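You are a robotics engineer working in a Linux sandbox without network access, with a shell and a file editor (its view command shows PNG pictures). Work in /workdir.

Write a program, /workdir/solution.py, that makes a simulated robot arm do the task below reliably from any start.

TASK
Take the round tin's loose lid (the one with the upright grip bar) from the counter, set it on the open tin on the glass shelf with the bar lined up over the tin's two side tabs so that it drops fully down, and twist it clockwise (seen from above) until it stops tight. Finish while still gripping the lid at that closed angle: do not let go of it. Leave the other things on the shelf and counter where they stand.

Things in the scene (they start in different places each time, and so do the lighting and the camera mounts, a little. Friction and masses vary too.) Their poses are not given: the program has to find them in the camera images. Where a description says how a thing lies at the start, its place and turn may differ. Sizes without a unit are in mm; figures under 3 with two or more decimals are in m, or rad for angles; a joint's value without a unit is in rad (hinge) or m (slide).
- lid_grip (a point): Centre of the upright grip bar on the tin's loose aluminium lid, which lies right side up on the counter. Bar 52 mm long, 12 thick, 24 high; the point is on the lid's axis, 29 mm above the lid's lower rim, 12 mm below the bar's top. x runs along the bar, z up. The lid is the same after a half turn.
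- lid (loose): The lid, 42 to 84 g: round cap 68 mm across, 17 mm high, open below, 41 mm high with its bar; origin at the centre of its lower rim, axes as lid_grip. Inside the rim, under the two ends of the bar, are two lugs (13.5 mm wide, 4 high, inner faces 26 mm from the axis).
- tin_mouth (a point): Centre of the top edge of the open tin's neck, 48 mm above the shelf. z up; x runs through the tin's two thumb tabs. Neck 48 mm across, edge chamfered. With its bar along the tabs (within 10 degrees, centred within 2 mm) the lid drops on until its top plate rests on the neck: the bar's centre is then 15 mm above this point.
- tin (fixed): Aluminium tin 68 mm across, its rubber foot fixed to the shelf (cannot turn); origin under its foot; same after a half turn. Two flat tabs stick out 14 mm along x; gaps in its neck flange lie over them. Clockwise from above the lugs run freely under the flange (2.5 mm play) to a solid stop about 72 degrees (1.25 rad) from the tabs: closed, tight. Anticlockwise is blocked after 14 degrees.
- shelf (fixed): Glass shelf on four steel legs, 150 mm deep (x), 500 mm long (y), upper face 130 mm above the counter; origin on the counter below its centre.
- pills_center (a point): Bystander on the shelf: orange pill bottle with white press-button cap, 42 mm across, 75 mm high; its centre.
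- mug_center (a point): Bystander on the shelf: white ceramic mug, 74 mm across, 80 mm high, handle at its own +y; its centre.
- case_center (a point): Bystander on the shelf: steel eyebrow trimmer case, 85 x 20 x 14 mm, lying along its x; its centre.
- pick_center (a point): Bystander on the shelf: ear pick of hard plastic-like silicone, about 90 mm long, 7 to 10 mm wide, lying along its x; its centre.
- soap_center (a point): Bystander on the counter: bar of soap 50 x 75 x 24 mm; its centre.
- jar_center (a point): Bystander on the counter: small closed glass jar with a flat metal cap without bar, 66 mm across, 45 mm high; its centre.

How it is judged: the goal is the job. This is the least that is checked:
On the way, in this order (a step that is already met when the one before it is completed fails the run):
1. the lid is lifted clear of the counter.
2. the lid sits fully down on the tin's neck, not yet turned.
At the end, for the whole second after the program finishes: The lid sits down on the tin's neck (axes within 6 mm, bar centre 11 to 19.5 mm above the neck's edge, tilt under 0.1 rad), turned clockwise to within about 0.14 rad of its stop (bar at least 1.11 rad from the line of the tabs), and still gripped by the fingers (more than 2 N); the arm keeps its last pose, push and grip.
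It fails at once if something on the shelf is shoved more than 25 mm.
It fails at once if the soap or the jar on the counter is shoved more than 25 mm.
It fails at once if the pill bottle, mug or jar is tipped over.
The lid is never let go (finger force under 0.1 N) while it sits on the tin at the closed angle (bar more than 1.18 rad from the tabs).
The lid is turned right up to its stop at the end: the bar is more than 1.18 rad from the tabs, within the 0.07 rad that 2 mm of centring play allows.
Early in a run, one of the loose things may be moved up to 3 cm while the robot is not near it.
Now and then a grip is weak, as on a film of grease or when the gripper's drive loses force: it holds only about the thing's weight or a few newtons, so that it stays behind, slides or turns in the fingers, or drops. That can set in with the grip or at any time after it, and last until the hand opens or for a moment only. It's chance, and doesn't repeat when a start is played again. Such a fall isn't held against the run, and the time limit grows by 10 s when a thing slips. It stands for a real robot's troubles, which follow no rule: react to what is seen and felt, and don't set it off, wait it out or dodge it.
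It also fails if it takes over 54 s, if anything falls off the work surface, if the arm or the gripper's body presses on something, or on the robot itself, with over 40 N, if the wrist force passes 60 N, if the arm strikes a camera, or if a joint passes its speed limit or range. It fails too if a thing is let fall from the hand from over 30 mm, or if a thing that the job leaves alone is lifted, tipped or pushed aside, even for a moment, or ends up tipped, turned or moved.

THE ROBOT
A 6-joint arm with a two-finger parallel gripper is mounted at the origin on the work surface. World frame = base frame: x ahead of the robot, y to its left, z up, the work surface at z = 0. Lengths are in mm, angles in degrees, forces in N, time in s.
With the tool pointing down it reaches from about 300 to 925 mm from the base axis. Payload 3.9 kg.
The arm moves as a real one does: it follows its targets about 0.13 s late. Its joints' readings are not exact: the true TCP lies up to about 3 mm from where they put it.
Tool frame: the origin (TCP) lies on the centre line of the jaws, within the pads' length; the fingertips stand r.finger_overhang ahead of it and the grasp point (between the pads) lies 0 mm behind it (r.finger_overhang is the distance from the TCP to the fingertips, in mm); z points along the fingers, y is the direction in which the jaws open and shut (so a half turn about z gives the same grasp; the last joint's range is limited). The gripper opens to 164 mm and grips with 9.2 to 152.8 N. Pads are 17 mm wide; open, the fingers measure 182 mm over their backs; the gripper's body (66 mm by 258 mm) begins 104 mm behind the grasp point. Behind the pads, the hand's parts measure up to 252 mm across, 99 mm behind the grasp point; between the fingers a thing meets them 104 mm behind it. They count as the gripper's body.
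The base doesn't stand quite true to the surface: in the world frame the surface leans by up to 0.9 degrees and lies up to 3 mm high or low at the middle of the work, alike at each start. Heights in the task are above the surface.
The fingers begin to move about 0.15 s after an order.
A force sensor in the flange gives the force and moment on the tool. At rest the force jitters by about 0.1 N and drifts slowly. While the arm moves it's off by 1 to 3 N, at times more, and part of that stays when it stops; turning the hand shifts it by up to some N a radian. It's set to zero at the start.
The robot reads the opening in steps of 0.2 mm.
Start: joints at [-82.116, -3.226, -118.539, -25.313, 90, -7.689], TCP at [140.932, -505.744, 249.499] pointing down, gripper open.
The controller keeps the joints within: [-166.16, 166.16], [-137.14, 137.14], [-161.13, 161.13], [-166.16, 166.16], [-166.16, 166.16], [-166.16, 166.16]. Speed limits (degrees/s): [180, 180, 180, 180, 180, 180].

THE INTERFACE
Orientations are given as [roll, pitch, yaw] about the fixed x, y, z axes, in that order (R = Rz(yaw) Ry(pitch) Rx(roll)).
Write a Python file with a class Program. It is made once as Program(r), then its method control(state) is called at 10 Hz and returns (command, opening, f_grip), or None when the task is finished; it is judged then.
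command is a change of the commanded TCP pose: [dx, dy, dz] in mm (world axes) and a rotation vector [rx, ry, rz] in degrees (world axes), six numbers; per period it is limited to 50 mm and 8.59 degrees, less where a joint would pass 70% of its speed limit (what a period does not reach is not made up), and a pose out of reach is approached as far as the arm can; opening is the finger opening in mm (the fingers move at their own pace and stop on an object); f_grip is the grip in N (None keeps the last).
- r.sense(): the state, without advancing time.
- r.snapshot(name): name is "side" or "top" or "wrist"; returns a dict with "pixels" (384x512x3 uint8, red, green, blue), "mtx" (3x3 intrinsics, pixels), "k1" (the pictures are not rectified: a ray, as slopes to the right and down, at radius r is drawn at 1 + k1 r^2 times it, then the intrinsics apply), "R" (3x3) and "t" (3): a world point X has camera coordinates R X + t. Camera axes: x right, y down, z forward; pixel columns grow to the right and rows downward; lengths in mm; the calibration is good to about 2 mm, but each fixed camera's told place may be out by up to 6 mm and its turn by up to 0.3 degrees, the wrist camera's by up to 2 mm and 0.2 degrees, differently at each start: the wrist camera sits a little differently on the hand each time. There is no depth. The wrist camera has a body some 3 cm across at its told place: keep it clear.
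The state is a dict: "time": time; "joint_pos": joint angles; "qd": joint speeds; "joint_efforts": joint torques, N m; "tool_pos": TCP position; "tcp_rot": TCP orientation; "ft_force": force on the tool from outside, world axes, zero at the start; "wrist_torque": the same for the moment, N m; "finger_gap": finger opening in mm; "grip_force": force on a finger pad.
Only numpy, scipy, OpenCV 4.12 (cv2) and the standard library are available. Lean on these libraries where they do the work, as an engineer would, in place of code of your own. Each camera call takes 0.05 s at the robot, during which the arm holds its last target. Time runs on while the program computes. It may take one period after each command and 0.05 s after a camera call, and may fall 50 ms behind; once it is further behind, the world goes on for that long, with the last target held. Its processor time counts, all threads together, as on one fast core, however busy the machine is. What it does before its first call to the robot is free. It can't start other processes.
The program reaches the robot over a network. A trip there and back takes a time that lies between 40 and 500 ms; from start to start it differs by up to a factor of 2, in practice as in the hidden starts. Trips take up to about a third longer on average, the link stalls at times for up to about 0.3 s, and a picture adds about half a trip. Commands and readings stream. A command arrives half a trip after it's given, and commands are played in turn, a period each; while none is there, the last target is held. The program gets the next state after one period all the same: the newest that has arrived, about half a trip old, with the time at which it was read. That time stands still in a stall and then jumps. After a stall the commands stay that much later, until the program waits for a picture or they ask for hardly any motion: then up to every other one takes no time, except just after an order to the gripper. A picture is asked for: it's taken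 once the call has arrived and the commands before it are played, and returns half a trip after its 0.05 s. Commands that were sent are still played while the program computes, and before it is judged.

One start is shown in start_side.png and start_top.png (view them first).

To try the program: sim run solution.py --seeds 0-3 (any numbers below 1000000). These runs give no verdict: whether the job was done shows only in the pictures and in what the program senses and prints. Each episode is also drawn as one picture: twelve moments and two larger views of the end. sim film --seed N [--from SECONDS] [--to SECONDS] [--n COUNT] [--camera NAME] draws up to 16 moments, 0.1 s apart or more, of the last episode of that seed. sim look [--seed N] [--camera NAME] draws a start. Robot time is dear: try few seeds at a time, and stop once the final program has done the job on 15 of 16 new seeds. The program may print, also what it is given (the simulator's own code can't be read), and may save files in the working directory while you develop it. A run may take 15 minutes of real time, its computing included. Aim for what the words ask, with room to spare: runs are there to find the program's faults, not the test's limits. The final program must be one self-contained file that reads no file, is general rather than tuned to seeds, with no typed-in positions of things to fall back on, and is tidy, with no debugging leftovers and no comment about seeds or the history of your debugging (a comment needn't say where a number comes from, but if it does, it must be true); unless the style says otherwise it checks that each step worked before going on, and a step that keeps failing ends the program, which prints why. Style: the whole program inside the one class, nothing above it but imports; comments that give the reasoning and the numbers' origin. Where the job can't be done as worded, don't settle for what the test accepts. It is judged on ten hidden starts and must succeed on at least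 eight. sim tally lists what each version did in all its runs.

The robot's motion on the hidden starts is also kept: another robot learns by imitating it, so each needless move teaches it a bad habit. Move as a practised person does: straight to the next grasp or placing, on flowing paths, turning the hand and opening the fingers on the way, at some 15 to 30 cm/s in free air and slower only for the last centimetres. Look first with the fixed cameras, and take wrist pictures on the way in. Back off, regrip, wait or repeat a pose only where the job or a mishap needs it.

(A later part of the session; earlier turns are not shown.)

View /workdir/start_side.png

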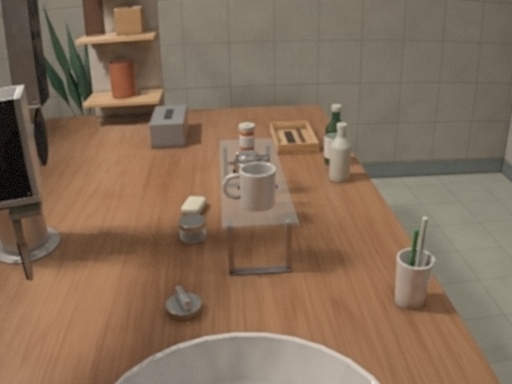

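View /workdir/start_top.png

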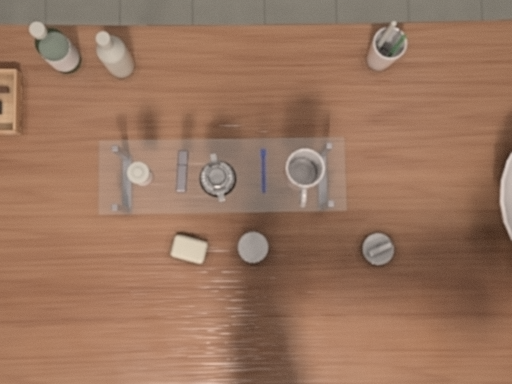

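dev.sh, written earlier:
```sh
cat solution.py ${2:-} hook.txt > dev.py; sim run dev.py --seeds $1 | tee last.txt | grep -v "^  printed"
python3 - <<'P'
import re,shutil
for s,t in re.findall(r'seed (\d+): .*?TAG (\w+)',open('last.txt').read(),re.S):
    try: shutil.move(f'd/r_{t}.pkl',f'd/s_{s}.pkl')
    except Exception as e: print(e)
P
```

```bash
cd /workdir && cat -n solution.py | sed -n 1,480p
```

```bash
cd /workdir && cat -n solution.py | sed -n 481,1100p
```

```bash
cd /workdir && cat hook.txt dev.sh ed.py tr.py show.py; ls; sim tally
```

```text
     1	import itertools
     2	from collections import deque
     3	
     4	import cv2
     5	import numpy as np
     6	from scipy.interpolate import BSpline
     7	from scipy.ndimage import gaussian_filter1d
     8	from scipy.optimize import minimize
     9	from scipy.spatial.transform import Rotation
    10	
    11	
    12	class Program:
    13	    """Takes the lid from the counter, seats it on the tin and twists it shut.
    14	
    15	    A thing's pose is [x, y, z, yaw]. A hand pose is [x, y, z, yaw, tilt]: the jaw axis
    16	    stays level, yaw is the heading of the camera side, and a positive tilt leans the hand
    17	    back from that heading. Units are mm, degrees, N and s.
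    18	
    19	    The job is a generator that sleeps one control period at each yield. It fills a queue of
    20	    hand poses which control() plays out, so the arm moves on while a picture is worked on.
    21	    """
    22	
    23	    # Sizes from the task. The tin's z is that of the shelf's origin, on the counter.
    24	    CAP_RADIUS, CAP_HEIGHT, BAR_WIDTH, LID_HEIGHT = 34, 17, 12, 41
    25	    SHELF_TOP = 130
    26	    MOUTH = SHELF_TOP + 48
    27	    SEAT = MOUTH + 15 - 29          # height of the seated lid's rim
    28	    TALLEST = SHELF_TOP + 80        # top of the mug
    29	    STOP_ANGLE, CLOSED_ANGLE = 72, 67.6
    30	    GLASS_BOTTOM = 124              # judged from pictures
    31	
    32	    # Link lengths, from a least-squares fit of TCP readings to joint readings.
    33	    SHOULDER, SIDE_STEP, UPPER_ARM, FOREARM, WRIST, TOOL = 273.5, 70.2, 423.0, 355.6, 222.7, 294.3
    34	    # The controller's joint ranges less 2 to 4 degrees; joint 5 is kept off its singularity.
    35	    JOINT_LOW = np.array([-162, -133, -160.3, -165.3, 18, -162])
    36	    JOINT_HIGH = np.array([162, 133, -15, 163.5, 162, 162])
    37	
    38	    SENSOR = 265                    # force sensor to TCP, from the moments of fingertip touches
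    39	
    40	    FAST, NEAR, CREEP = 270, 120, 10    # mm/s: free air, closing in, expecting contact
    41	    # The arm gives only a millimetre to 10 to 45 N and reacts 0.35 s late, so the grip is
    42	    # eased where the lid will bear: it then slides in the pads before the force gets high.
    43	    GRIP, EASED, LIGHT = 40, 22, 10     # N
    44	    TIGHT = 0.3                         # N m; three times the friction of the free turn
    45	    SNUG, ROOMY = 4, 16                 # least and wished-for clearance, mm
    46	    TRIES = 4
    47	
    48	    class Failure(Exception):
    49	        """A step keeps failing; the message says which."""
    50	
    51	    def __init__(self, r):
    52	        self.r = r
    53	        self.overhang = r.finger_overhang
    54	        self.state = self.pose = self.job = self.grasp = None
    55	        self.round_cap = False          # the open jaws stand round the cap, on the counter
    56	        self.queue = deque()
    57	        self.opening, self.force = 164.0, self.GRIP
    58	        self.make_models()
    59	
    60	    def control(self, state):
    61	        self.state = state
    62	        if self.job is None:
    63	            self.pose = np.r_[state["tool_pos"], state["tcp_rot"][2], 0.0]
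    64	            self.job = self.run()
    65	        try:
    66	            next(self.job)
    67	        except StopIteration:
    68	            return None
    69	        except self.Failure as why:
    70	            self.report(f"giving up: {why}")
    71	            return None
    72	        old = self.pose
    73	        self.pose = self.queue.popleft() if self.queue else old
    74	        turn = Rotation.from_matrix(self.axes(self.pose) @ self.axes(old).T)
    75	        return np.r_[self.pose[:3] - old[:3], turn.as_rotvec(degrees=True)], self.opening, self.force
    76	
    77	    def report(self, text):
    78	        print(f"{self.state['time']:5.1f} s  {text}")
    79	
    80	    # ------------------------------------------------------------------ the job
    81	
    82	    def run(self):
    83	        self.survey()
    84	        for _ in range(self.TRIES):
    85	            if (yield from self.pick()) and (yield from self.carry()) and (yield from self.seat()):
    86	                yield from self.twist()
    87	                return
    88	            yield from self.recover()
    89	        raise self.Failure("the lid could not be brought onto the tin")
    90	
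    91	    def pick(self):
    92	        """Grips the lid, first drawing it out if it lies too far under the shelf."""
    93	        for _ in range(self.TRIES):
    94	            self.plan_grasp()
    95	            if not ((yield from self.reach_lid()) and (yield from self.close_on_lid())):
    96	                return False
    97	            if self.grasp["kind"] != "edge":
    98	                return self.find_lid_in_hand(self.picture("wrist"))
    99	            if not (yield from self.draw_out()):
   100	                return False
   101	        raise self.Failure("the lid does not come out from under the shelf")
   102	
   103	    def reach_lid(self):
   104	        """Brings the open jaws to the lid, aiming anew from wrist pictures on the way."""
   105	        if not self.round_cap:
   106	            # If the hand is to come from behind the shelf, it first looks from in front.
   107	            lookout = np.array([max(self.lid[0] - 125, 360), self.lid[1], 260, self.grasp["pose"][3], 0])
   108	            self.move(self.way_to(lookout[None] if self.grasp["behind"] else self.grasp["path"]), self.FAST, end=0.35)
   109	            yield from self.arrive()
   110	            # A first picture makes sure of the room by the shelf. The second comes late,
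   111	            # when nobody will move the lid any more.
   112	            if (self.grasp["room"] < 30 or self.grasp["behind"]) and not (yield from self.aim()):
   113	                return False
   114	        yield from self.head_in()
   115	        if not self.round_cap:
   116	            while self.queue and self.pose[2] > self.grasp["pose"][2] + 68:
   117	                yield
   118	            # From behind, the view is so flat that the lid may be hidden.
   119	            if not (yield from self.aim()) and not self.grasp["behind"]:
   120	                return False
   121	            yield from self.head_in()
   122	        self.round_cap = False
   123	        if not (yield from self.arrive(limit=12)):
   124	            self.report("touched something on the way to the lid")
   125	            return False
   126	        return True
   127	
   128	    def aim(self):
   129	        """Takes a wrist picture and plans the grip anew, while the hand goes slowly on."""
   130	        shot = self.picture("wrist")
   131	        way = self.way_in()
   132	        if way is not None:
   133	            self.move(way, self.NEAR / 2, start=1, gentle=True)
   134	        yield
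   135	        if not self.find_lid_closely(shot):
   136	            self.report("the lid is not where it was seen")
   137	            return False
   138	        yield
   139	        self.plan_grasp()
   140	        return True
   141	
   142	    def head_in(self):
   143	        """Queues the last leg to the lid, going round to its start first if need be."""
   144	        way = self.way_in()
   145	        if way is None:
   146	            self.round_cap, way = False, self.grasp["path"]
   147	            self.move(self.way_to(way), self.FAST, start=0.2 * bool(self.queue), end=0.3)
   148	            yield from self.arrive()
   149	        self.move(way, self.NEAR, start=0 if self.round_cap else 0.7, gentle=True)
   150	
   151	    def close_on_lid(self):
   152	        """True if the jaws stop at the width expected."""
   153	        grasp = self.grasp
   154	        self.report(f"{grasp['kind']} grip at {grasp['pose'].round()}, {grasp['room']:.0f} mm clear")
   155	        force = self.EASED if grasp["kind"] == "edge" else self.GRIP
   156	        yield from self.close_jaws(force)
   157	        if self.holding() and not self.gripping():
   158	            self.report("the grip is weak: taking a fresh hold")
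   159	            yield from self.open_jaws()
   160	            yield from self.close_jaws(force)
   161	        if not self.holding():
   162	            self.report(f"missed the lid: jaws at {self.state['finger_gap']:.1f} mm")
   163	            return False
   164	        # The jaws have centred the lid between them, and squared the bar if they hold that.
   165	        x, _, z = (self.lid[:3] - self.pose[:3]) @ self.spin(self.pose[3])
   166	        self.in_hand = np.array([x, 0, z, 0 if grasp["kind"] == "bar" else self.wrap(self.lid[3] - self.pose[3])])
   167	        return True
   168	
   169	    def draw_out(self):
   170	        """Slides the pinched lid to where it can be gripped properly, and lets go."""
   171	        self.move(self.grasp["pull"], self.NEAR)
   172	        yield from self.arrive(limit=15)
   173	        yield from self.wait(1)
   174	        if self.holding():
   175	            self.lid[:2] += self.pose[:2] - self.grasp["pose"][:2]
   176	        yield from self.open_jaws()
   177	        self.round_cap = True
   178	        return self.find_lid_closely(self.picture("wrist"))
   179	
   180	    def carry(self):
   181	        """Lifts the lid and brings it to where the wrist camera sees the tin past it."""
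   182	        self.move(self.way_out(), self.FAST, end=0.2)
   183	        while self.queue:
   184	            if not self.holding():
   185	                self.report("the lid slipped out of the fingers")
   186	                return False
   187	            yield
   188	        return True
   189	
   190	    def seat(self):
   191	        """Lowers the lid onto the neck by sight and touch. True once it is fully down."""
   192	        lookout = self.pose.copy()
   193	        for _ in range(self.TRIES):
   194	            yield
   195	            shot = self.picture("wrist")
   196	            self.move(self.way_down(), self.NEAR / 2, start=0.5)
   197	            yield
   198	            if not (self.holding() and self.find_lid_in_hand(shot, check=True)):
   199	                self.report("the lid is no longer held as it should be")
   200	                return False
   201	            self.find_tin_closely(shot)
   202	            yield
   203	            way = self.way_down()
   204	            self.move(way, self.NEAR, start=0.5, end=0.3, gentle=True)
   205	            yield from self.arrive(limit=15)
   206	            if (yield from self.press_down()):
   207	                return True
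   208	            self.force = self.GRIP
   209	            if not self.holding():
   210	                return False
   211	            self.move(self.curve(self.pose, self.raised(self.pose, 25), self.raised(way[-1], 30), lookout), self.NEAR)
   212	            yield from self.arrive(limit=40)
   213	        raise self.Failure("the lid does not drop onto the neck")
   214	
   215	    def press_down(self):
   216	        """Creeps down until the lid bears on the neck. If it lands on the flange, 10 mm or more
   217	        higher, it is slid towards the side that bears until it drops. True if fully down."""
   218	        seat = self.tin[2] + self.SEAT - self.in_hand[2]
   219	        self.force, slid = self.EASED, 0
   220	        yield
   221	        self.rest, self.rest_moment = self.state["ft_force"].copy(), self.state["wrist_torque"].copy()
   222	        while self.pose[2] > seat - 6 and slid < 6 and self.holding():
   223	            push, high = self.felt()[2], self.state["tool_pos"][2] - seat
   224	            if push < 4:
   225	                step = np.r_[0, 0, -self.CREEP / 10, 0, 0] + self.give_way(4)
   226	                self.force = self.LIGHT if self.pose[2] < seat + 6 else self.EASED
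   227	            elif high > 5:
   228	                step = np.r_[0.4 * self.bearing_side(), 0.3 * (push > 15), 0, 0]
   229	                slid += 0.4
   230	            else:
   231	                self.report(f"lid down, {high:+.1f} mm from where the seat was seen, after a slide of {slid:.1f} mm")
   232	                self.tin[2] += high
   233	                self.queue.append(self.raised(self.pose, 1.5))      # half of the overshoot
   234	                yield
   235	                return True
   236	            self.queue.append(self.pose + step)
   237	            yield
   238	        self.report("the lid did not come to rest on the neck")
   239	        return False
   240	
   241	    def twist(self):
   242	        """Turns the lid to its stop, and checks by feel and by sight that it is there."""
   243	        for _ in range(self.TRIES):
   244	            tight = (yield from self.turn_to_stop()) and self.gripping()
   245	            seen = self.find_lid_in_hand(self.picture("wrist"), check=True)
   246	            self.report(f"lid turned {self.lid_turn():.1f} degrees, {'tight' if tight else 'not tight'}")
   247	            if tight and self.lid_turn() > self.STOP_ANGLE - 2.5:
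   248	                return
   249	            if not (seen and self.holding(15)):
   250	                raise self.Failure("lost hold of the lid on the tin")
   251	            if not tight:
   252	                yield from self.regrip()
   253	            elif self.lid_turn() < self.STOP_ANGLE - 12:
   254	                yield from self.turn_back(0)        # it jammed early: a lug met the flange
   255	                yield from self.press_down()
   256	        raise self.Failure("the lid does not turn to its stop")
   257	
   258	    def turn_to_stop(self):
   259	        """Turns briskly, the last 5 degrees slowly. True if it ends against a resistance. One
   260	        lug may touch 4 degrees early, so a touch ends the turn only past the stop's angle."""
   261	        step, free = 0, self.state["wrist_torque"][2]
   262	        while self.gripping() and self.lid_turn() < self.STOP_ANGLE + 10:
   263	            # The sensor's zero wanders as the hand turns, so it is followed up to near the stop.
   264	            if self.lid_turn() < self.STOP_ANGLE - 4:
   265	                free += 0.3 * (self.state["wrist_torque"][2] - free)
   266	            resistance = self.state["wrist_torque"][2] - free
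   267	            if resistance > (self.TIGHT if self.lid_turn() > self.STOP_ANGLE + 1 else 4 * self.TIGHT):
   268	                break
   269	            step = min(step + 1.5, 6.5, max(0.8, (self.STOP_ANGLE - 5 - self.lid_turn()) / 2.5))
   270	            self.queue.append(self.turned(self.pose, -step) + self.give_way(8) + self.bear_lightly())
   271	            yield
   272	            self.force = self.EASED
   273	        yield
   274	        self.force = self.GRIP
   275	        yield from self.wait(3)
   276	        return self.state["wrist_torque"][2] - free > self.TIGHT / 2
   277	
   278	    def turn_back(self, angle):
   279	        """Turns the lid back until it is no more than angle from the tabs."""
   280	        if self.lid_turn() > angle:
   281	            turns = np.linspace(0, self.lid_turn() - angle, 12)
   282	            self.move(np.array([self.turned(self.pose, turn) for turn in turns]), self.NEAR)
   283	            yield from self.arrive()
   284	
   285	    def regrip(self):
   286	        """Takes a fresh hold of the seated lid. It must not be let go at the closed angle, so
   287	        it is first turned back from there, and seen to have followed."""
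   288	        self.report("the grip is weak: taking a fresh hold")
   289	        if self.lid_turn() > self.CLOSED_ANGLE - 12:
   290	            yield from self.turn_back(self.CLOSED_ANGLE - 35)
   291	            if not self.find_lid_in_hand(self.picture("wrist"), check=True) or self.lid_turn() > self.CLOSED_ANGLE - 7:
   292	                return
   293	        yield from self.open_jaws()
   294	        bar = self.pose[3] + self.in_hand[3]
   295	        self.in_hand = self.first_hold.copy()
   296	        self.move(self.curve(self.pose, self.hand_for(self.tin[:3] + [0, 0, self.SEAT], bar - self.in_hand[3])), self.NEAR)
   297	        yield from self.arrive()
   298	        yield from self.close_jaws(self.GRIP)
   299	
   300	    def lid_turn(self):
   301	        """How far the bar is turned clockwise from the tabs, from -45 to 135 degrees."""
   302	        return self.wrap(self.tin[3] - self.pose[3] - self.in_hand[3] - 45) + 45
   303	
   304	    def recover(self):
   305	        """Gets the hand empty and clear, and finds the lid again."""
   306	        self.queue.clear()
   307	        if self.holding() and self.pose[2] > 100:
   308	            yield from self.put_back()
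   309	        yield from self.open_jaws()
   310	        if self.pose[2] < self.grasp["path"][0, 2]:
   311	            self.move(self.way_up(), self.NEAR)
   312	            yield from self.arrive()
   313	        self.round_cap = False
   314	        if self.find_lid_closely(self.picture("wrist")):
   315	            return
   316	        self.move(self.way_to(self.home[None]), self.FAST)
   317	        yield from self.arrive()
   318	        self.find_lid_from_above(self.picture("top"))
   319	
   320	    def put_back(self):
   321	        """Stands a lid that has shifted in the fingers on the counter where it came from."""
   322	        leg = self.grasp["path"]
   323	        self.move(self.way_to(leg), self.FAST, end=0.3)
   324	        yield from self.arrive()
   325	        self.force = self.LIGHT
   326	        self.move(leg, self.NEAR / 2, start=1, gentle=True)
   327	        yield from self.arrive(limit=20)
   328	
   329	    # ------------------------------------------------------------------ moving and feeling
   330	
   331	    def move(self, path, speed, start=0.0, end=0.0, gentle=False):
   332	        """Queues a path. start and end are the shares of full speed at its two ends."""
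   333	        steps = np.diff(path, axis=0)
   334	        length = np.linalg.norm(steps[:, :3], axis=1)
   335	        if gentle:
   336	            speed = np.minimum(speed, 35 + 3 * np.cumsum(length[::-1])[::-1])
   337	        # Turns stay under the 86 deg/s and joints under the 126 deg/s at which the
   338	        # controller would cut a command short.
   339	        least = np.max([length / speed, np.linalg.norm(steps[:, 3:], axis=1) / 75,
   340	                        np.abs(np.diff(self.arm(path)[0], axis=0)).max(1) / 100], axis=0) + 1e-6
   341	        done = np.cumsum(least) - least / 2
   342	        ramp = 0.4                  # s from rest to full speed
   343	        share = np.sqrt(np.minimum(start ** 2 + 2 * done / ramp, end ** 2 + 2 * (least.sum() - done) / ramp))
   344	        times = np.r_[0, np.cumsum(least / np.minimum(share, 1))]
   345	        ticks = np.linspace(0, times[-1], int(np.ceil(times[-1] * 10)) + 1)[1:]
   346	        self.queue = deque(np.column_stack([np.interp(ticks, times, column) for column in path.T]))
   347	
   348	    def arrive(self, limit=25):
   349	        """Waits for the queue to run out. False if a force over limit stopped the arm."""
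   350	        self.rest = self.state["ft_force"].copy()
   351	        while self.queue:
   352	            if np.linalg.norm(self.felt()) > limit:
   353	                self.queue = deque([np.r_[self.state["tool_pos"], self.pose[3:]]])
   354	                yield
   355	                return False
   356	            yield
   357	        return True
   358	
   359	    @staticmethod
   360	    def wait(periods):
   361	        for _ in range(periods):
   362	            yield
   363	
   364	    def open_jaws(self):
   365	        self.opening = self.grasp["opening"]
   366	        yield from self.wait(4)
   367	
   368	    def close_jaws(self, force):
   369	        """Returns when the pads press, or the jaws have stood still for three readings."""
   370	        self.opening, self.force = 0.0, force
   371	        yield from self.wait(3)
   372	        gaps = {}
   373	        for _ in range(15):
   374	            gaps[self.state["time"]] = gap = self.state["finger_gap"]
   375	            if self.state["grip_force"] > 0.7 * self.LIGHT or sum(abs(g - gap) < 0.5 for g in gaps.values()) > 2:
   376	                return
   377	            yield
   378	
   379	    def holding(self, slack=6):
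   380	        """Whether the jaws stand at the lid's width, which for a pinch is a chord of the cap."""
   381	        return abs(self.state["finger_gap"] - self.grasp["width"]) < (12 if self.grasp["kind"] == "edge" else slack)
   382	
   383	    def gripping(self):
   384	        return self.holding() and self.state["grip_force"] > 0.7 * self.LIGHT
   385	
   386	    def felt(self):
   387	        return self.state["ft_force"] - self.rest
   388	
   389	    def bearing_side(self):
   390	        """The direction, from the lid's axis, in which it is being pushed up."""
   391	        arm = self.SENSOR * self.axes(self.pose)[:, 2] + self.spin(self.pose[3]) @ self.in_hand[:3]
   392	        mx, my, _ = self.state["wrist_torque"] - self.rest_moment - np.cross(arm / 1000, self.felt())
   393	        return np.array([-my, mx]) / max(np.hypot(mx, my), 0.05)
   394	
   395	    def give_way(self, slack):
   396	        """A small step along a sideways force over slack, so that the neck can centre the lid."""
   397	        side = self.felt()[:2]
   398	        size = np.linalg.norm(side)
   399	        return np.r_[side / max(size, 1) * np.clip(0.02 * (size - slack), 0, 0.3), 0, 0, 0]
   400	
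   401	    def bear_lightly(self):
   402	        """A small step towards a push of 3 N; small enough to be stable at 45 N/mm."""
   403	        return np.r_[0, 0, np.clip(0.01 * (self.felt()[2] - 3), -0.1, 0.2), 0, 0]
   404	
   405	    # ------------------------------------------------------------------ geometry
   406	
   407	    @staticmethod
   408	    def wrap(angle):
   409	        """The lid and the tin are the same after a half turn."""
   410	        return (angle + 90) % 180 - 90
   411	
   412	    @staticmethod
   413	    def spin(yaw):
   414	        c, s = np.cos(np.radians(yaw)), np.sin(np.radians(yaw))
   415	        return np.array([[c, -s, 0], [s, c, 0], [0, 0, 1]])
   416	
   417	    @staticmethod
   418	    def axes(poses):
   419	        """Tool axes, as matrix columns, of one or many hand poses."""
   420	        yaw, tilt = np.radians(poses[..., 3]), np.radians(poses[..., 4])
   421	        cy, sy, ct, st = np.cos(yaw), np.sin(yaw), np.cos(tilt), np.sin(tilt)
   422	        entries = [cy * ct, sy, cy * st, sy * ct, -cy, sy * st, st, 0 * st, -ct]
   423	        return np.stack(entries, -1).reshape(yaw.shape + (3, 3))
   424	
   425	    @staticmethod
   426	    def raised(pose, height):
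   427	        return pose + [0, 0, height, 0, 0]
   428	
   429	    def hand_for(self, place, yaw):
   430	        """The hand pose, with this yaw, that holds the lid level at place."""
   431	        return np.r_[place - self.spin(yaw) @ self.in_hand[:3], yaw, self.grasp["pose"][4]]
   432	
   433	    def turned(self, pose, angle):
   434	        """The pose turned about the held lid's axis."""
   435	        return self.hand_for(pose[:3] + self.spin(pose[3]) @ self.in_hand[:3], pose[3] + angle)
   436	
   437	    @staticmethod
   438	    def curve(*poses):
   439	        """A B-spline from the first pose to the last, shaped by those between. It is drawn in
   440	        polar coordinates, so that a long move swings round the base and keeps its distance."""
   441	        c = np.array(poses, float)
   442	        c[:, 0], c[:, 1] = np.hypot(c[:, 0], c[:, 1]), np.arctan2(c[:, 1], c[:, 0])
   443	        degree = min(len(c) - 1, 3)
   444	        knots = np.pad(np.linspace(0, 1, len(c) - degree + 1), degree, "edge")
   445	        p = BSpline(knots, c, degree)(np.linspace(0, 1, 61))
   446	        return np.c_[p[:, 0] * np.cos(p[:, 1]), p[:, 0] * np.sin(p[:, 1]), p[:, 2:]]
   447	
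   448	    def arm(self, poses):
   449	        """Joint angles for hand poses, and the two ends of the forearm."""
   450	        axes, up = self.axes(poses), np.array([0, 0, 1.0])
   451	        x, y, z = axes[..., 0], axes[..., 1], axes[..., 2]
   452	        head = poses[:, :3] - self.TOOL * z
   453	        q1 = np.arctan2(head[:, 1], head[:, 0]) - np.arcsin(self.SIDE_STEP / np.hypot(*head[:, :2].T))
   454	        out = np.c_[np.cos(q1), np.sin(q1), 0 * q1]
   455	        side = np.cross(up, out)
   456	
   457	        def link(angle):
   458	            return out * np.sin(angle)[:, None] + up * np.cos(angle)[:, None]
   459	
   460	        pitch = np.arctan2(-z[:, 2], np.vecdot(z, out))
   461	        wrist = head - self.WRIST * link(pitch) - self.SIDE_STEP * side
   462	        r, h = np.vecdot(wrist, out), wrist[:, 2] - self.SHOULDER
   463	        d, a, b = np.hypot(r, h), self.UPPER_ARM, self.FOREARM
   464	        q2 = np.arctan2(r, h) - np.arccos(np.clip((a * a + d * d - b * b) / (2 * a * d), -1, 1))
   465	        q3 = -np.arccos(np.clip((d * d - a * a - b * b) / (2 * a * b), -1, 1))
   466	        q5 = np.pi / 2 + np.arcsin(np.vecdot(z, side))
   467	        q6 = np.arctan2(-np.vecdot(y, link(pitch)), np.vecdot(x, link(pitch)))
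   468	        # Of joint 6's full turns, the one is taken that the yaw has been wound up to.
   469	        q6 += 2 * np.pi * np.round((q1 - np.radians(poses[:, 3]) - q6) / (2 * np.pi))
   470	        joints = np.degrees(np.c_[q1, q2, q3, pitch - q2 + q3, q5, q6])
   471	        return joints, self.SHOULDER * up + a * link(q2), wrist
   472	
   473	    def hand_boxes(self, opening):
   474	        """Corners of boxes round the hand's y >= 0 half, in the tool frame. The body's section
   475	        is from the task, the other sizes are judged from pictures."""
   476	        jaw = opening / 2
   477	        return np.array([((-33, -1, -240), (33, 129, -104)),                # body
   478	                         ((-26, -1, -104), (26, jaw + 46, -97)),            # finger carriage
   479	                         ((-13, jaw, -100), (13, jaw + 20, -35)),           # finger root
   480	                         ((-9, jaw, -35), (9, jaw + 10, self.overhang)),    # pad
```

```text
   481	                         ((-42, -42, -365), (42, 42, -240)),                # last joint
   482	                         ((60, -20, -244), (101, 20, -203))], "f4")         # camera
   483	
   484	    def hand_distance(self, poses, points, opening):
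   485	        """Least distance from the hand to points (one set, or a set per pose)."""
   486	        local = ((points - poses[:, None, :3]) @ self.axes(poses)).astype("f4")
   487	        local = np.ascontiguousarray(np.moveaxis(local, -1, 0))
   488	        local[1] = np.abs(local[1])
   489	        least = np.inf
   490	        for low, high in self.hand_boxes(opening)[..., None, None]:
   491	            beyond = np.maximum(np.maximum(low - local, local - high), 0)
   492	            least = np.minimum(least, (beyond * beyond).sum(0).min(1))
   493	        return np.sqrt(least)
   494	
   495	    def arm_room(self, poses):
   496	        """Room that the arm leaves itself at each pose; 0 if it can't take the pose."""
   497	        joints, elbow, wrist = self.arm(poses)
   498	        forearm = wrist[:, None] + np.linspace(0, 1, 8)[:, None] * (elbow - wrist)[:, None]
   499	        # The forearm and the wrist's housing are about 45 mm in radius, the base column 55.
   500	        room = np.min([self.hand_distance(poses, forearm, 0) - 40, wrist[:, 2] - 50,
   501	                       np.hypot(*wrist[:, :2].T) - 100], axis=0)
   502	        return np.maximum(room, 0) * ((joints >= self.JOINT_LOW) & (joints <= self.JOINT_HIGH)).all(1)
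   503	
   504	    def room(self, poses, opening, lid_offset=None):
   505	        """Clearance at each pose, for the arm, the hand and, if it is held, the lid."""
   506	        room = self.arm_room(poses)
   507	        able = room > 0
   508	        if able.any():
   509	            room[able] = np.minimum(room[able], self.hand_distance(poses[able], self.obstacles, opening))
   510	        if lid_offset is not None:
   511	            dip = self.CAP_RADIUS * np.abs(np.sin(np.radians(poses[:, 4:] - self.grasp["pose"][4])))
   512	            room = np.minimum(room, self.lid_room(poses[:, :3] + self.axes(poses) @ lid_offset, dip))
   513	        return room
   514	
   515	    def lid_room(self, places, dip=0):
   516	        """Clearance of the lid at each of the places, its rim dipping by dip when tilted."""
   517	        apart = self.obstacles - places[:, None]
   518	        across = np.hypot(apart[..., 0], apart[..., 1]) - self.CAP_RADIUS
   519	        above = np.maximum(apart[..., 2] - self.LID_HEIGHT, -apart[..., 2] - dip)
   520	        return np.hypot(np.maximum(across, 0), np.maximum(above, 0)).min(1)
   521	
   522	    def map_obstacles(self):
   523	        """Points on all that the hand must keep off. What stands on the shelf is taken as
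   524	        one block as tall as the mug, from which only the mug's handle sticks out. The legs'
   525	        places are judged from pictures."""
   526	        def grid(xs, ys, zs):
   527	            return np.array(list(itertools.product(xs, ys, zs)), float)
   528	
   529	        glass = self.GLASS_BOTTOM, self.SHELF_TOP
   530	        shelf = np.vstack([grid((-75, 75), np.linspace(-250, 250, 43), glass),
   531	                           grid(np.linspace(-62, 62, 11), (-250, 250), glass),
   532	                           grid((-60, 60), (-215, -205, 205, 215), np.arange(5, 124, 16)),
   533	                           grid(np.arange(-40, 41, 20), (-218, -202, 202, 218), [5]),
   534	                           grid((-58, 58), np.linspace(-230, 230, 20), (150, 180, self.TALLEST)),
   535	                           grid((-29, 0, 29), np.linspace(-230, 230, 17), [self.TALLEST]),
   536	                           grid((-29, 0, 29), (-230, 230), (150, 180))])
   537	        handle = grid((55, 70), (-6, 6), (148, 164, 180, 196))
   538	        self.obstacles = np.vstack([shelf @ self.spin(self.shelf[3]).T + self.shelf[:3],
   539	                                    handle @ self.spin(self.mug[3]).T + self.mug[:3], self.clutter])
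   540	
   541	    # ------------------------------------------------------------------ planning
   542	
   543	    def clearest(self, paths, opening, lid_offset=None, must=True):
   544	        """The first of the paths with room to spare, or else the one with the most. Near its
   545	        ends a path can't have more room than the ends have, so less is asked for there."""
   546	        best, most = None, 0
   547	        for path in paths:
   548	            room = self.room(path[::2], opening, lid_offset)
   549	            gone = np.r_[0, np.cumsum(np.linalg.norm(np.diff(path[::2, :3], axis=0), axis=1))]
   550	            wanted = np.minimum(np.minimum(room[0] + 0.05 * gone, room[-1] + 0.05 * (gone[-1] - gone)), self.ROOMY)
   551	            share = (room / np.maximum(wanted, 1)).min()
   552	            if share > most:
   553	                best, most = path, share
   554	            if most > 0.9:
   555	                break
   556	        if most > 0.4:
   557	            return best
   558	        if must:
   559	            raise self.Failure("there is no clear way for the arm")
   560	        return None
   561	
   562	    def grips(self, kind, behind):
   563	        """Hand poses for one kind of grip, how far each stands back from the lid's axis, and
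   564	        the jaws' opening and closed width.
   565	
   566	        bar:  across the grip bar. It turns the lid by its shape, so it is the first choice.
   567	        cap:  across the round cap, at any yaw; for where the shelf is in the way of the
   568	              258 mm wide hand.
   569	        edge: a pinch of the cap short of its middle, good only for drawing the lid out, from
   570	              in front of the shelf or from behind it.
   571	        """
   572	        tilts = (-20, -14, -8, 0, 4, 8, 14, 20, 24, 27, 30, 32, 34)
   573	        if kind == "bar":
   574	            yaws = self.wrap(self.lid[3]) + np.array([-180, 0, 180])
   575	            backs, opening, width = (0, 10), 40, self.BAR_WIDTH
   576	        elif kind == "cap":
   577	            yaws = self.shelf[3] + np.r_[np.arange(-100, 0, 10), -4, 0, 4, np.arange(10, 101, 10)]
   578	            backs, opening, width = (0, 5), 88, 2 * self.CAP_RADIUS
   579	        elif behind:
   580	            yaws = self.shelf[3] + np.arange(-15, 16, 3)
   581	            tilts, backs, opening, width = np.arange(-66, -33, 2), (-10, -16, -22), 84, 58
   582	        else:
   583	            yaws = self.shelf[3] + np.array([-2, 0, 2])
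   584	            tilts, backs, opening, width = np.arange(-4, 39, 2), (15, 20, 25, 29), 84, 58
   585	        yaw, tilt, back = np.array(list(itertools.product(yaws, tilts, backs)), float).T
   586	        # The pads' lowest corner stays 5 mm above the cap (bar grip) or the counter.
   587	        corner = self.overhang * np.cos(np.radians(tilt)) + 8.5 * np.abs(np.sin(np.radians(tilt)))
   588	        height = corner + 5 + (self.CAP_HEIGHT if kind == "bar" else 0)
   589	        shift = np.c_[-back * np.cos(np.radians(yaw)), -back * np.sin(np.radians(yaw)), height]
   590	        return np.c_[self.lid[:3] + shift, yaw, tilt], np.abs(back), opening, width
   591	
   592	    def plan_grasp(self):
   593	        """The cheapest grip that has a clear way in, and after which the job can go on."""
   594	        near = self.pose[2] < 200
   595	        for kinds, behind in ((("bar", "cap"), False), (("edge",), False), (("edge",), True)):
   596	            options = []
   597	            for kind in kinds:
   598	                poses, back, opening, width = self.grips(kind, behind)
   599	                room = self.room(poses, opening)
   600	                # Costs are in degrees of tilt. Turning is cheap only while the hand is far off.
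   601	                turn, lean = np.abs(poses[:, 3:] - self.pose[3:]).T
   602	                cost = (np.abs(poses[:, 4]) + 0.1 * np.abs(poses[:, 3]) + back * (3 if kind == "edge" else 1)
   603	                        + (turn + 0.8 * lean if near else 0.15 * turn) + 5 * np.maximum(self.ROOMY - room, 0)
   604	                        + (200 * self.round_cap if kind == "bar" else 45))
   605	                options += [dict(kind=kind, behind=behind, pose=p, opening=opening, width=width, room=m, cost=c)
   606	                            for p, m, c in zip(poses, room, cost) if m >= self.SNUG]
   607	                if any(option["cost"] < 45 for option in options):
   608	                    break
   609	            for grasp in sorted(options, key=lambda option: option["cost"])[:12]:
   610	                if grasp["kind"] == "edge":
   611	                    grasp["pull"] = self.way_to_pull(grasp)
   612	                    useful = grasp["pull"] is not None
   613	                else:
   614	                    useful = self.yaw_on_tin(grasp["pose"], self.lid[3] - grasp["pose"][3]) is not None
   615	                if useful:
   616	                    grasp["path"] = self.clearest(self.ways_in(grasp["pose"]), grasp["opening"], must=False)
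   617	                    if grasp["path"] is not None:
   618	                        self.grasp, self.opening = grasp, grasp["opening"]
   619	                        return
   620	        raise self.Failure("the lid lies where the hand can't reach it")
   621	
   622	    def way_to(self, leg):
   623	        """A way through free air to the start of the next leg, arriving in its direction."""
   624	        start, end = self.pose, leg[0]
   625	        reach = np.linalg.norm(end[:3] - start[:3])
   626	        above = np.array([0, 0, 1.0]) if len(leg) == 1 else end[:3] - leg[2, :3]
   627	        above = np.r_[above / np.linalg.norm(above), 0, 0] * (len(leg) > 1)
   628	
   629	        def ways():
   630	            for rise, pull in itertools.product((0, 60, 130, 210), (0, 70, 140)):
   631	                early, late = start + (end - start) / 3, end + (start - end) * 0.1
   632	                early[:2] *= (np.hypot(*start[:2]) - pull) / np.hypot(*early[:2])
   633	                early[2], early[4] = max(start[2], end[2]) + rise / 2, 0
   634	                late += above * (min(0.1 * reach, 60) + rise)
   635	                late[4] = end[4] * 0.8 * (1 - rise / 210)
   636	                yield self.curve(start, early, late, end)
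   637	            for height in (260, 300):
   638	                over = [np.r_[pose[:2], max(height, pose[2]), pose[3], 0] for pose in (start, end)]
   639	                yield self.curve(start, over[0], (over[0] + over[1]) / 2, over[1], end + 50 * above, end)
   640	
   641	        return self.clearest(ways(), max(self.opening, self.state["finger_gap"] - 80))
   642	
   643	    def ways_in(self, goal):
   644	        """Last legs, from a lookout 115 mm up. The arm can't always tilt the hand that much up
   645	        there, so it may come in more upright and tilt on the way, round the shelf's edge."""
   646	        along = np.r_[self.axes(goal)[:, 2], 0, 0]
   647	        for keep, lean in itertools.product((1, 0.6, 0.3, 0), (1, 1.4, 0.75)):
   648	            lookout = goal - 115 * along / -along[2] * [lean, lean, 1, 0, 0]
   649	            lookout[4] *= keep
   650	            near = goal + (lookout - goal) * [0.4, 0.4, 0.35, 0, 0.25]
   651	            yield self.curve(lookout, near, goal)
   652	
   653	    def way_in(self):
   654	        """Joins the planned last leg from where the hand is; None if it is too far off for that."""
   655	        grasp, planned = self.grasp, self.grasp["path"]
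   656	        rest = planned[np.abs(planned[:-8, 2] - self.pose[2]).argmin():]
   657	        off = self.pose - rest[0]
   658	        if self.round_cap:
   659	            way = self.curve(self.pose, grasp["pose"]) if grasp["kind"] != "bar" and abs(off[3]) < 25 else None
   660	        elif np.linalg.norm(off[:3]) < 80:
   661	            # The hand is back on the leg before the fingers are down beside the bar.
   662	            fade = np.interp(rest[:, 2], [planned[-1, 2] + 18, max(rest[0, 2], planned[-1, 2] + 19)], [0, 1])[:, None]
   663	            way = np.vstack([self.pose, rest + off * fade ** 2 * (3 - 2 * fade)])
   664	        else:
   665	            way = None
   666	        return None if way is None else self.clearest([way], grasp["opening"], must=False)
   667	
   668	    def way_up(self):
   669	        """Back out along the last leg."""
   670	        planned = self.grasp["path"][::-1]
   671	        rest = planned[np.abs(planned[:-2, 2] - self.pose[2]).argmin():]
   672	        return rest + (self.pose - rest[0]) * np.linspace(1, 0, len(rest))[:, None]
   673	
   674	    def way_down(self):
   675	        """From the lookout to where the lid's rim is 3 mm over the neck, the bar over the tabs."""
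   676	        yaw = self.pose[3] + self.wrap(self.tin[3] - self.in_hand[3] - self.pose[3])
   677	        hover = self.hand_for(self.tin[:3] + [0, 0, self.MOUTH + 3], yaw)
   678	        return self.curve(self.pose, self.raised(hover, 20), hover)
   679	
   680	    def way_to_pull(self, grasp):
   681	        """Straight out from under the shelf, as far as the arm can up to 45 mm past the edge.
   682	        The hand straightens as its joints require, pivoting on the pads' front corners."""
   683	        start, sense = grasp["pose"], 1 if grasp["behind"] else -1
   684	        outward = sense * self.spin(self.shelf[3])[:, 0]
   685	        depth = 75 - (self.lid[:3] - self.shelf[:3]) @ outward
   686	        far = np.arange(0, depth + 45, 2.5)
   687	        best = []
   688	        for rate in (0, 0.08, 0.15, 0.22, 0.3, 0.4):
   689	            path = start + np.c_[np.outer(far, outward), 0 * far, sense * rate * far]
   690	            corner = self.axes(path) @ [-8.5 * sense, 0, self.overhang]
   691	            path[:, :3] -= corner - corner[0]
   692	            room = np.minimum(self.room(path, grasp["opening"]), self.lid_room(self.lid[:3] + np.outer(far, outward)))
   693	            path = path[np.minimum.accumulate(room) > 0.75 * self.SNUG]
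   694	            if len(path) > len(best) + 3:
   695	                best = path
   696	        return best if len(best) > 7 else None
   697	
   698	    def yaw_on_tin(self, pose, bar_in_hand):
   699	        """Of the yaws that put the bar over the tabs, the nearest from which the arm can
   700	        make the whole twist; None if there is none."""
   701	        yaws = self.wrap(self.tin[3] - bar_in_hand) + np.array([-180, 0, 180])
   702	        for yaw in sorted(yaws, key=lambda a: abs(a - pose[3]) + abs(a)):
   703	            place = self.tin[:3] + [0, 0, self.SEAT + pose[2] - self.lid[2]]
   704	            sweep = [np.r_[place, yaw - turn, pose[4]] for turn in np.linspace(-6, self.STOP_ANGLE + 12, 7)]
   705	            if self.arm_room(np.array(sweep + [self.raised(sweep[0], 30)])).min() > self.SNUG:
   706	                return yaw
   707	        return None
   708	
   709	    def way_out(self):
   710	        """From the grip up to a lookout by the tin: the lid is above the mug's height there,
< truncated lines 231-315 >
...ge(slopes)
   796	        if camera == "wrist":
   797	            on_hand = dict(shot, R=self.mount[0], t=self.mount[1])
   798	            for box, side in itertools.product(self.hand_boxes(self.state["finger_gap"])[:4], (1, -1)):
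   799	                corners = np.array(list(itertools.product(*box.T))) * [1.06, side, 1]
   800	                corners[:, 2] = np.maximum(corners[:, 2], -190)     # the rest is behind the lens
   801	                hull = cv2.convexHull(self.project(on_hand, corners).round().astype("i4"))
   802	                cv2.fillConvexPoly(shot["edges"], hull, (0, 0, 0, 0))
   803	        return shot
   804	
   805	    @staticmethod
   806	    def project(shot, points):
   807	        p = points @ shot["R"].T + shot["t"]
   808	        u, v = p[..., 0] / np.maximum(p[..., 2], 1), p[..., 1] / np.maximum(p[..., 2], 1)
   809	        swell, m = 1 + shot["k1"] * (u * u + v * v), shot["mtx"]
   810	        return np.stack([u * swell * m[0, 0] + m[0, 2], v * swell * m[1, 1] + m[1, 2]], -1)
   811	
   812	    def values(self, shot, image, points):
   813	        u, v = self.project(shot, points).round().astype(int).T
   814	        return image[v.clip(0, image.shape[0] - 1), u.clip(0, image.shape[1] - 1)]
   815	
   816	    def steps(self, shot, model, places, yaw):
   817	        """The steps in lightness and greyness across the model's edges, at each of the places."""
   818	        places, spin = np.atleast_2d(places), self.spin(yaw)
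   819	        points = model[:, :3] @ spin.T
   820	        middle = points + places.mean(0)
   821	        tangent = self.project(shot, middle + model[:, [4, 3]] * [-1, 1] @ spin.T[:2]) - self.project(shot, middle)
   822	        tx, ty = (tangent / (np.linalg.norm(tangent, axis=1, keepdims=True) + 1e-9)).T.astype("f4")
   823	        slopes = cv2.remap(shot["edges"], self.project(shot, points + places[:, None]).astype("f4"),
   824	                           None, cv2.INTER_LINEAR)
   825	        light, grey = (slopes[..., k + 1] * tx - slopes[..., k] * ty for k in (0, 2))
   826	        # Square roots keep a few glints from outweighing a whole faint outline.
   827	        return [step / np.sqrt(np.abs(step) + 0.02) for step in (light, grey)]
   828	
   829	    def score(self, shot, model, places, yaw):
   830	        """How well the model's edges show in the picture, for each of the places."""
   831	        light, grey = self.steps(shot, model, places, yaw)
   832	        return (light @ model[:, 5] + grey @ model[:, 6] + np.abs(light) @ model[:, 7]) / len(model)
   833	
   834	    def search(self, shot, model, pose, span, step, turns=(0,)):
   835	        """The best pose on a grid round pose, and its score."""
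   836	        xs, ys = (np.arange(-(a // b), a // b + 1) * b for a, b in np.broadcast(np.add(span, [0, 0]), step))
   837	        places = pose[:3] + np.stack(np.meshgrid(xs, ys, 0.0), -1).reshape(-1, 3)
   838	        scores = np.array([self.score(shot, model, places, pose[3] + turn) for turn in turns])
   839	        i, j = np.unravel_index(scores.argmax(), scores.shape)
   840	        return np.r_[places[j], pose[3] + turns[i]], scores[i, j]
   841	
   842	    def refine(self, shot, model, pose, firm=0.0005):
   843	        """Polishes a pose, its height too, which shows in the outline's size; firm is the score
   844	        charged per square mm of change in height. Height is varied along the line of sight,
   845	        so that it hardly mixes with the other three."""
   846	        sight = pose[:3] + [0, 0, model[:, 2].mean()] + shot["R"].T @ shot["t"]
   847	        basis = np.diag([0.5, 0.5, 1, 1.5])
   848	        basis[2, :3] = 2 * sight / sight[2]
   849	
   850	        def misfit(change):
   851	            trial = pose + change @ basis
   852	            return firm * (trial[2] - pose[2]) ** 2 - self.score(shot, model, trial[:3], trial[3])[0]
   853	
   854	        fit = minimize(misfit, np.zeros(4), method="Nelder-Mead", options=dict(
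   855	            initial_simplex=np.vstack([np.zeros(4), np.eye(4)]), xatol=0.05, fatol=1e-4, maxfev=120))
   856	        return pose + fit.x @ basis, -fit.fun
   857	
   858	    def bar_yaw(self, shot, place, yaws, known=None):
   859	        """The bar's edges and the brushed grain of the cap all run one way: the yaw along which
   860	        fine steps in lightness add up best. Broad steps, such as shadows, are filtered out.
   861	        A known yaw is kept unless another is clearly better."""
   862	        def order(yaw):
   863	            lines = self.steps(shot, self.grain_model, place, yaw)[0].reshape(-1, 15).mean(1)
   864	            return ((lines - gaussian_filter1d(lines, 2)) ** 2).sum()
   865	
   866	        best = max(max(yaws, key=order) + np.arange(-2, 2.1, 0.5), key=order)
   867	        return best if known is None or order(best) > 1.5 * order(known) else known
   868	
   869	    @staticmethod
   870	    def surface(place):
   871	        """The counter's height in the base frame: a plane through heights that were measured by
   872	        touch and from pairs of pictures. The base stands alike at each start."""
   873	        return 10.2 - 0.013 * place[0] - 0.002 * place[1]
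   874	
   875	    def outline(self, shot, pose, radius, heights):
   876	        points = np.vstack([self.ring(radius, z)[:, :3] for z in heights]) + pose[:3]
   877	        return cv2.convexHull(self.project(shot, points).round().astype("i4"))
   878	
   879	    def hide(self, shot, pose, radius, heights):
   880	        """Wipes a round thing's edges from the picture, so that no other model takes them."""
   881	        cv2.fillConvexPoly(shot["edges"], self.outline(shot, pose, radius, heights), (0, 0, 0, 0))
   882	
   883	    def find_bar(self, shot, pose):
   884	        """The pose with the bar's yaw, and by how much that yaw stands out."""
   885	        yaws = np.arange(0, 180, 4.0)
   886	        scores = np.array([self.score(shot, self.bar_model, pose[:3], yaw)[0] for yaw in yaws])
   887	        return np.r_[pose[:3], yaws[scores.argmax()]], scores.max() - np.median(scores)
   888	
   889	    def survey(self):
   890	        """Finds all things from above, and the wrist camera's place on the hand."""
   891	        wrist, top = self.r.snapshot("wrist"), self.picture("top")
   892	        hand = Rotation.from_euler("xyz", self.state["tcp_rot"], degrees=True).as_matrix()
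   893	        self.mount = wrist["R"] @ hand, wrist["R"] @ self.state["tool_pos"] + wrist["t"]
   894	        self.home = self.pose.copy()
   895	
   896	        # The search covers the arm's reach, 300 to 925 mm.
   897	        shelf, _ = self.search(top, self.shelf_model, np.array([590.0, 0, 0, 0]), (200, 300), (5, 30), range(-8, 9, 2))
   898	        shelf, _ = self.search(top, self.shelf_model, shelf, (12, 240), (3, 4), (-1, 0, 1))
   899	        self.shelf, sure = self.search(top, self.shelf_model, shelf, 3, 1, np.arange(-1, 1.1, 0.25))
   900	        if sure < 0.12:
   901	            raise self.Failure("the shelf is not to be seen")
   902	        mug, _ = self.search(top, self.mug_model, self.shelf, (45, 230), 3)
   903	        self.mug, _ = self.search(top, self.handle_model, mug, 0, 1, range(0, 360, 5))
   904	        self.hide(top, self.mug, 42, (self.SHELF_TOP, self.TALLEST))
   905	        tin, _ = self.search(top, self.tin_model, self.shelf, (45, 230), 3)
   906	        tin, sure = self.search(top, self.tin_model, tin, 3, 1)
   907	        self.tin, _ = self.search(top, self.tabs_model, tin, 2, 2, range(0, 180, 4))
   908	        if sure < 0.08:
   909	            raise self.Failure("the tin is not to be seen")
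   910	        for thing in (self.shelf, self.mug, self.tin):
   911	            thing[2] = self.surface(thing)
   912	        self.find_lid_from_above(top)
   913	
   914	    def find_lid_from_above(self, top):
   915	        """The jar's cap and the soap are discs of the lid's size too, but have no bar."""
   916	        places = np.stack(np.meshgrid(np.arange(260, 925, 4), np.arange(-450, 451, 4), 0.0), -1)
   917	        places = places.reshape(-1, 3)
   918	        # A disc counts only if all that shows of it is nearly as blue-grey as the tin.
   919	        rgb = cv2.GaussianBlur(top["pixels"].astype("f4") + 5, (0, 0), 1.2)
   920	        blue = np.log(rgb[..., 2] / rgb[..., 0])
   921	        metal = np.median(self.values(top, blue, self.tin[:3] + self.ring(25, self.MOUTH)[:, :3]))
   922	        filled = np.float32(blue > 0.72 * metal + 0.28 * np.median(blue))
   923	        for thing, height in ((self.mug, self.TALLEST), (self.tin, self.MOUTH)):
   924	            self.hide(top, thing, 41, (self.SHELF_TOP, height))
   925	            cv2.fillConvexPoly(filled, self.outline(top, thing, 39, (self.SHELF_TOP, height)), 1)
   926	        disc = cv2.getStructuringElement(cv2.MORPH_ELLIPSE, (29, 29))
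   927	        filled = cv2.filter2D(filled, -1, disc / disc.sum())
   928	        x, y, _ = ((places - self.shelf[:3]) @ self.spin(self.shelf[3])).T
   929	        free = (np.abs(x) > 80) | (np.abs(np.abs(y) - 210) > 38)        # of the shelf's legs
   930	        likely = places[(self.values(top, filled, places + [0, 0, self.CAP_HEIGHT]) > 0.88) & free & (x < 140)]
   931	        scores = self.score(top, self.cap_model, likely, 0)
   932	        discs = []
   933	        while len(discs) < 4 and scores.max() > 0.08:
   934	            disc, round_ = self.search(top, self.cap_model, np.r_[likely[scores.argmax()], 0], 4, 1)
   935	            scores[np.linalg.norm(likely - disc[:3], axis=1) < 55] = 0
   936	            disc, bar = self.find_bar(top, disc)
   937	            discs.append((min(round_, 0.2) * bar, disc))
   938	        if not discs:
   939	            raise self.Failure("the lid is not to be seen")
   940	        _, self.lid = max(discs, key=lambda disc: disc[0])
   941	        self.lid[2] = self.surface(self.lid)
   942	        self.report(f"lid at {self.lid.round()}, tin at {self.tin.round()}")
   943	        self.find_clutter(top, places, behind=x > 75)
   944	
   945	    def find_clutter(self, top, places, behind):
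   946	        """Whatever else stands out from the wood, off the shelf, is an obstacle: as low as the
   947	        soap if it is yellowish, else as tall as the jar, or as a bottle if behind the shelf."""
   948	        level = np.uint8(np.clip(200 * (top["grey"] + 1), 0, 255))
   949	        mask = np.uint8(cv2.subtract(level, cv2.medianBlur(level, 71)) > 32)
   950	        corners = np.array([(x, y, 128) for x in (-79, 79) for y in (-254, 254)]) @ self.spin(self.shelf[3]).T
   951	        cv2.fillConvexPoly(mask, cv2.convexHull(self.project(top, corners + self.shelf[:3]).round().astype("i4")), 0)
   952	        cv2.fillConvexPoly(mask, self.outline(top, self.lid, 38, (0, self.CAP_HEIGHT)), 0)
   953	        mask = cv2.morphologyEx(mask, cv2.MORPH_OPEN, np.ones((7, 7), "u1"))
   954	        count, labels = cv2.connectedComponents(mask)
   955	        yellow = np.log((top["pixels"][..., 1] + 5.0) / (top["pixels"][..., 2] + 5.0))
   956	        neutral = np.median(self.values(top, yellow, self.tin[:3] + self.ring(25, self.MOUTH)[:, :3]))
   957	        rims = self.values(top, labels * (1 - cv2.erode(mask, np.ones((3, 3), "u1"))), places + [0, 0, 35])
   958	        self.clutter = np.empty((0, 3))
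   959	        for label in range(1, count):
   960	            rim = rims == label
   961	            if behind[rim].any():
   962	                spots, heights = places[rim][::5], range(40, 201, 40)
   963	            else:
   964	                soap = np.percentile(yellow[labels == label], 20) > neutral + 0.08
   965	                spots, heights = places[rim][::2], (28,) if soap else (24, 49)
   966	            self.clutter = np.vstack([self.clutter] + [spots + [0, 0, z] for z in heights])
   967	        self.map_obstacles()
   968	
   969	    def find_lid_closely(self, shot):
   970	        """Finds the lid on the counter again, as it may have been moved 30 mm, and with it the
   971	        shelf's front edge, which the top camera places up to a centimetre off."""
   972	        level = self.surface(self.lid)
   973	        lid, _ = self.search(shot, self.lid_model[::3], np.r_[self.lid[:2], level, 0], 45, 1.5)
   974	        lid, sure = self.refine(shot, self.lid_model, lid)
   975	        if sure < 0.13:
   976	            return False
   977	        lid[2] = np.clip(lid[2], level - 2, level + 3)      # the fingertips must not hit the counter
   978	        self.lid = np.r_[lid[:3], self.bar_yaw(shot, lid[:3], np.arange(0, 180, 3))]
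   979	        self.hide(shot, lid, 37, (0, self.CAP_HEIGHT))
   980	        shelf, sure = self.search(shot, self.front_model, self.shelf, (16, 0), 0.5, np.arange(-0.75, 0.8, 0.25))
   981	        if sure > 0.06 and not self.grasp["behind"] or sure > 0.15:
   982	            for thing in (self.mug, self.tin):
   983	                thing[:2] += shelf[:2] - self.shelf[:2]
   984	            self.shelf = shelf
   985	            self.map_obstacles()
   986	        return True
   987	
   988	    def find_lid_in_hand(self, shot, check=False):
   989	        """Measures the held lid from the TCP, in a frame in which it lies level. The camera's
   990	        error is then in this and in the tin's place alike, and cancels. The lid shows best on
   991	        the counter, so a later check takes a new place only if that fits clearly better."""
   992	        held = dict(shot, R=self.mount[0] @ self.axes(self.grasp["pose"] * [0, 0, 0, 0, 1]).T, t=self.mount[1])
   993	        lid, sure = self.refine(held, self.lid_model, self.search(
   994	            held, self.lid_model, self.in_hand, (12 if check else 6, 3), 1)[0], firm=0.0003 if check else 0.002)
   995	        if check and (sure < 1.5 * self.score(held, self.lid_model, self.in_hand[:3], 0)[0]
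   996	                      or np.linalg.norm((lid - self.in_hand)[:3]) < 2):
   997	            lid = self.in_hand
   998	        if sure < 0.05:
   999	            return False
  1000	        if self.grasp["kind"] == "bar" and self.holding(2):
  1001	            yaw = 0
  1002	        else:
  1003	            yaw = self.bar_yaw(held, lid[:3], self.in_hand[3] + np.arange(-45, 46, 3), self.in_hand[3])
  1004	        self.in_hand = np.r_[lid[:3], yaw]
  1005	        if not check:
  1006	            self.first_hold = self.in_hand.copy()
  1007	        self.hide(held, lid, 37, (0, self.CAP_HEIGHT))
  1008	        return True
  1009	
  1010	    def find_tin_closely(self, shot):
  1011	        tin, _ = self.search(shot, self.neck_model[::2], self.tin, 20, 1)
  1012	        tin, _ = self.search(shot, self.neck_model, tin, 1, 1, range(-21, 22, 3))
  1013	        self.tin, sure = self.refine(shot, self.neck_model, tin)
  1014	        if sure < 0.05:
  1015	            raise self.Failure("the tin's neck is not to be seen")
```

```text


import pickle, os
np.set_printoptions(suppress=True)
_P = Program
class Program(_P):
    def __init__(s, r):
        super().__init__(r); s.log=[]; s.shots=[]; s.fits=[]; s.tag='%06x'%int.from_bytes(os.urandom(3),'big'); print('TAG',s.tag)
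    def picture(s,cam):
        sh=super().picture(cam); s.shots.append(dict({k:sh[k] for k in('pixels','R','t','mtx','k1')},cam=cam,time=s.state['time'],pose=s.pose.copy())); return sh
    def refine(s,shot,model,pose,*a,**k):
        o=super().refine(shot,model,pose,*a,**k); s.fits.append((len(s.shots)-1,shot['R'],shot['t'],model,pose,o)); s.report(f'   fit {"tin" if model is s.neck_model else "lid"} {o[0].round(2)} {o[1]:.2f}'); return o
    def bar_yaw(s,*a):
        o=super().bar_yaw(*a); s.report(f'   bar {o:.1f}'); return o
    def map_obstacles(s):
        super().map_obstacles(); s.report(f'   shelf {s.shelf.round(1)}')
    def dump(s): pickle.dump((s.log,s.shots,s.fits),open(f'd/r_{s.tag}.pkl','wb'))
    def control(s,st):
        o=super().control(st); s.log.append((st,s.pose.copy(),s.opening))
        if o is None or len(s.log)%10==0 or np.linalg.norm(st['ft_force'])>25 or len(s.log)%40==0: s.dump()
        return o
cat solution.py ${2:-} hook.txt > dev.py; sim run dev.py --seeds $1 | tee last.txt | grep -v "^  printed"
python3 - <<'P'
import re,shutil
for s,t in re.findall(r'seed (\d+): .*?TAG (\w+)',open('last.txt').read(),re.S):
    try: shutil.move(f'd/r_{t}.pkl',f'd/s_{s}.pkl')
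    except Exception as e: print(e)
P
import re
class Ed:
    def __init__(s): s.s=open('solution.py').read()
    def rep(s,a,b):
        assert s.s.count(a)==1,(s.s.count(a),a); s.s=s.s.replace(a,b)
    def fn(s,name,new):
        m=re.search(r'(    @staticmethod\n)?    def %s\(.*?\n(?=\n    (def |@|# ---)|\Z)'%name,s.s,re.S); assert m,name
        s.s=s.s[:m.start()]+new.lstrip('\n')+s.s[m.end():]
    def save(s): open('solution.py','w').write(s.s)
from util import *
import sys
log=pickle.load(open(f'd/s_{sys.argv[1]}.pkl','rb'))[0]
np.set_printoptions(suppress=True,linewidth=200)
for st,p,o in log:
    if float(sys.argv[2])<=st['time']<=float(sys.argv[3]): print('%.2f'%st['time'],p.round(1),st['tool_pos'].round(1),round(st['tcp_rot'][2],1),'F',st['ft_force'].round(1),'T',st['wrist_torque'].round(2),round(st['finger_gap'],1),round(st['grip_force']))
from util import *
import sys
rows=[]
for s in sys.argv[1:]:
    log,shots,fits=pickle.load(open(f'd/s_{s}.pkl','rb')); r=[]
    for i,sh in enumerate(shots):
        if sh['cam']!='wrist': continue
        im=cv2.resize(sh['pixels'],None,fx=2,fy=2,interpolation=cv2.INTER_CUBIC); U=[]
        for j,R,t,m,p0,(p,q) in fits:
            if j==i:
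                uv=proj(dict(sh,R=R,t=t),Ro.from_euler('z',p[3],degrees=True).apply(m[:,:3])+p[:3])*2+.5; U.append(uv)
                for u in uv: cv2.circle(im,tuple((u*8).round().astype(int)),5,(255,0,0),-1,cv2.LINE_8,3)
        c=np.vstack(U) if U else np.array([[512,300]]); c=((c.min(0)+c.max(0))/2).astype(int).clip(240,[784,528])
        im=im[c[1]-240:c[1]+240,c[0]-240:c[0]+240].copy(); cv2.putText(im,f"{s} t={sh['time']:.1f}",(5,20),0,.7,(255,255,0),2); r.append(im)
    rows+=r
while len(rows)%4: rows.append(rows[0]*0)
cv2.imwrite('v.png',np.vstack([np.hstack(rows[i:i+4]) for i in range(0,len(rows),4)])[...,::-1])
cal.py
cal.txt
chk.py
d
dbg.py
dev.py
dev.sh
ed.py
ex1.py
hook.txt
kin.py
last.txt
looks
o.txt
off.py
off2.py
off3.py
pics
probe.py
reach.py
show.py
solution.py
start_side.png
start_top.png
tr.py
tt.py
util.py
v.png
v.py
v0.png
v1.png
v2.png
v3.png
v_side.png
v_top.png
v_wrist.png
vis.py
yw.py
version 1, probe.py: 4 runs, on seeds 0-3; peak wrist force 0 N, highest fall 0 mm, largest shift of a thing to be left alone 0 mm
version 2, ex1.py: 1 runs, on seeds 1; peak wrist force 18 N, highest fall 0 mm, largest shift of a thing to be left alone 0 mm
version 3, ex1.py: 1 runs, on seeds 1; peak wrist force 1 N, highest fall 0 mm, largest shift of a thing to be left alone 0 mm
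version 4, dev.py: 3 runs, on seeds 0-1,5; peak wrist force 26 N, highest fall 0 mm, largest shift of a thing to be left alone 0 mm
version 5, dev.py: 1 runs, on seeds 5; peak wrist force 61 N, highest fall 0 mm, largest shift of a thing to be left alone 0 mm
version 6, dev.py: 1 runs, on seeds 5; peak wrist force 8 N, highest fall 0 mm, largest shift of a thing to be left alone 0 mm
version 7, dev.py: 3 runs, on seeds 0-1,5; peak wrist force 24 N, highest fall 0 mm, largest shift of a thing to be left alone 0 mm
version 8, dev.py: 4 runs, on seeds 1-2,55,60; peak wrist force 22 N, highest fall 2 mm, largest shift of a thing to be left alone 0 mm
version 9, dev.py: 8 runs, on seeds 100-107; peak wrist force 62 N, highest fall 0 mm, largest shift of a thing to be left alone 7 mm
The program as it stands hasn't run.
```

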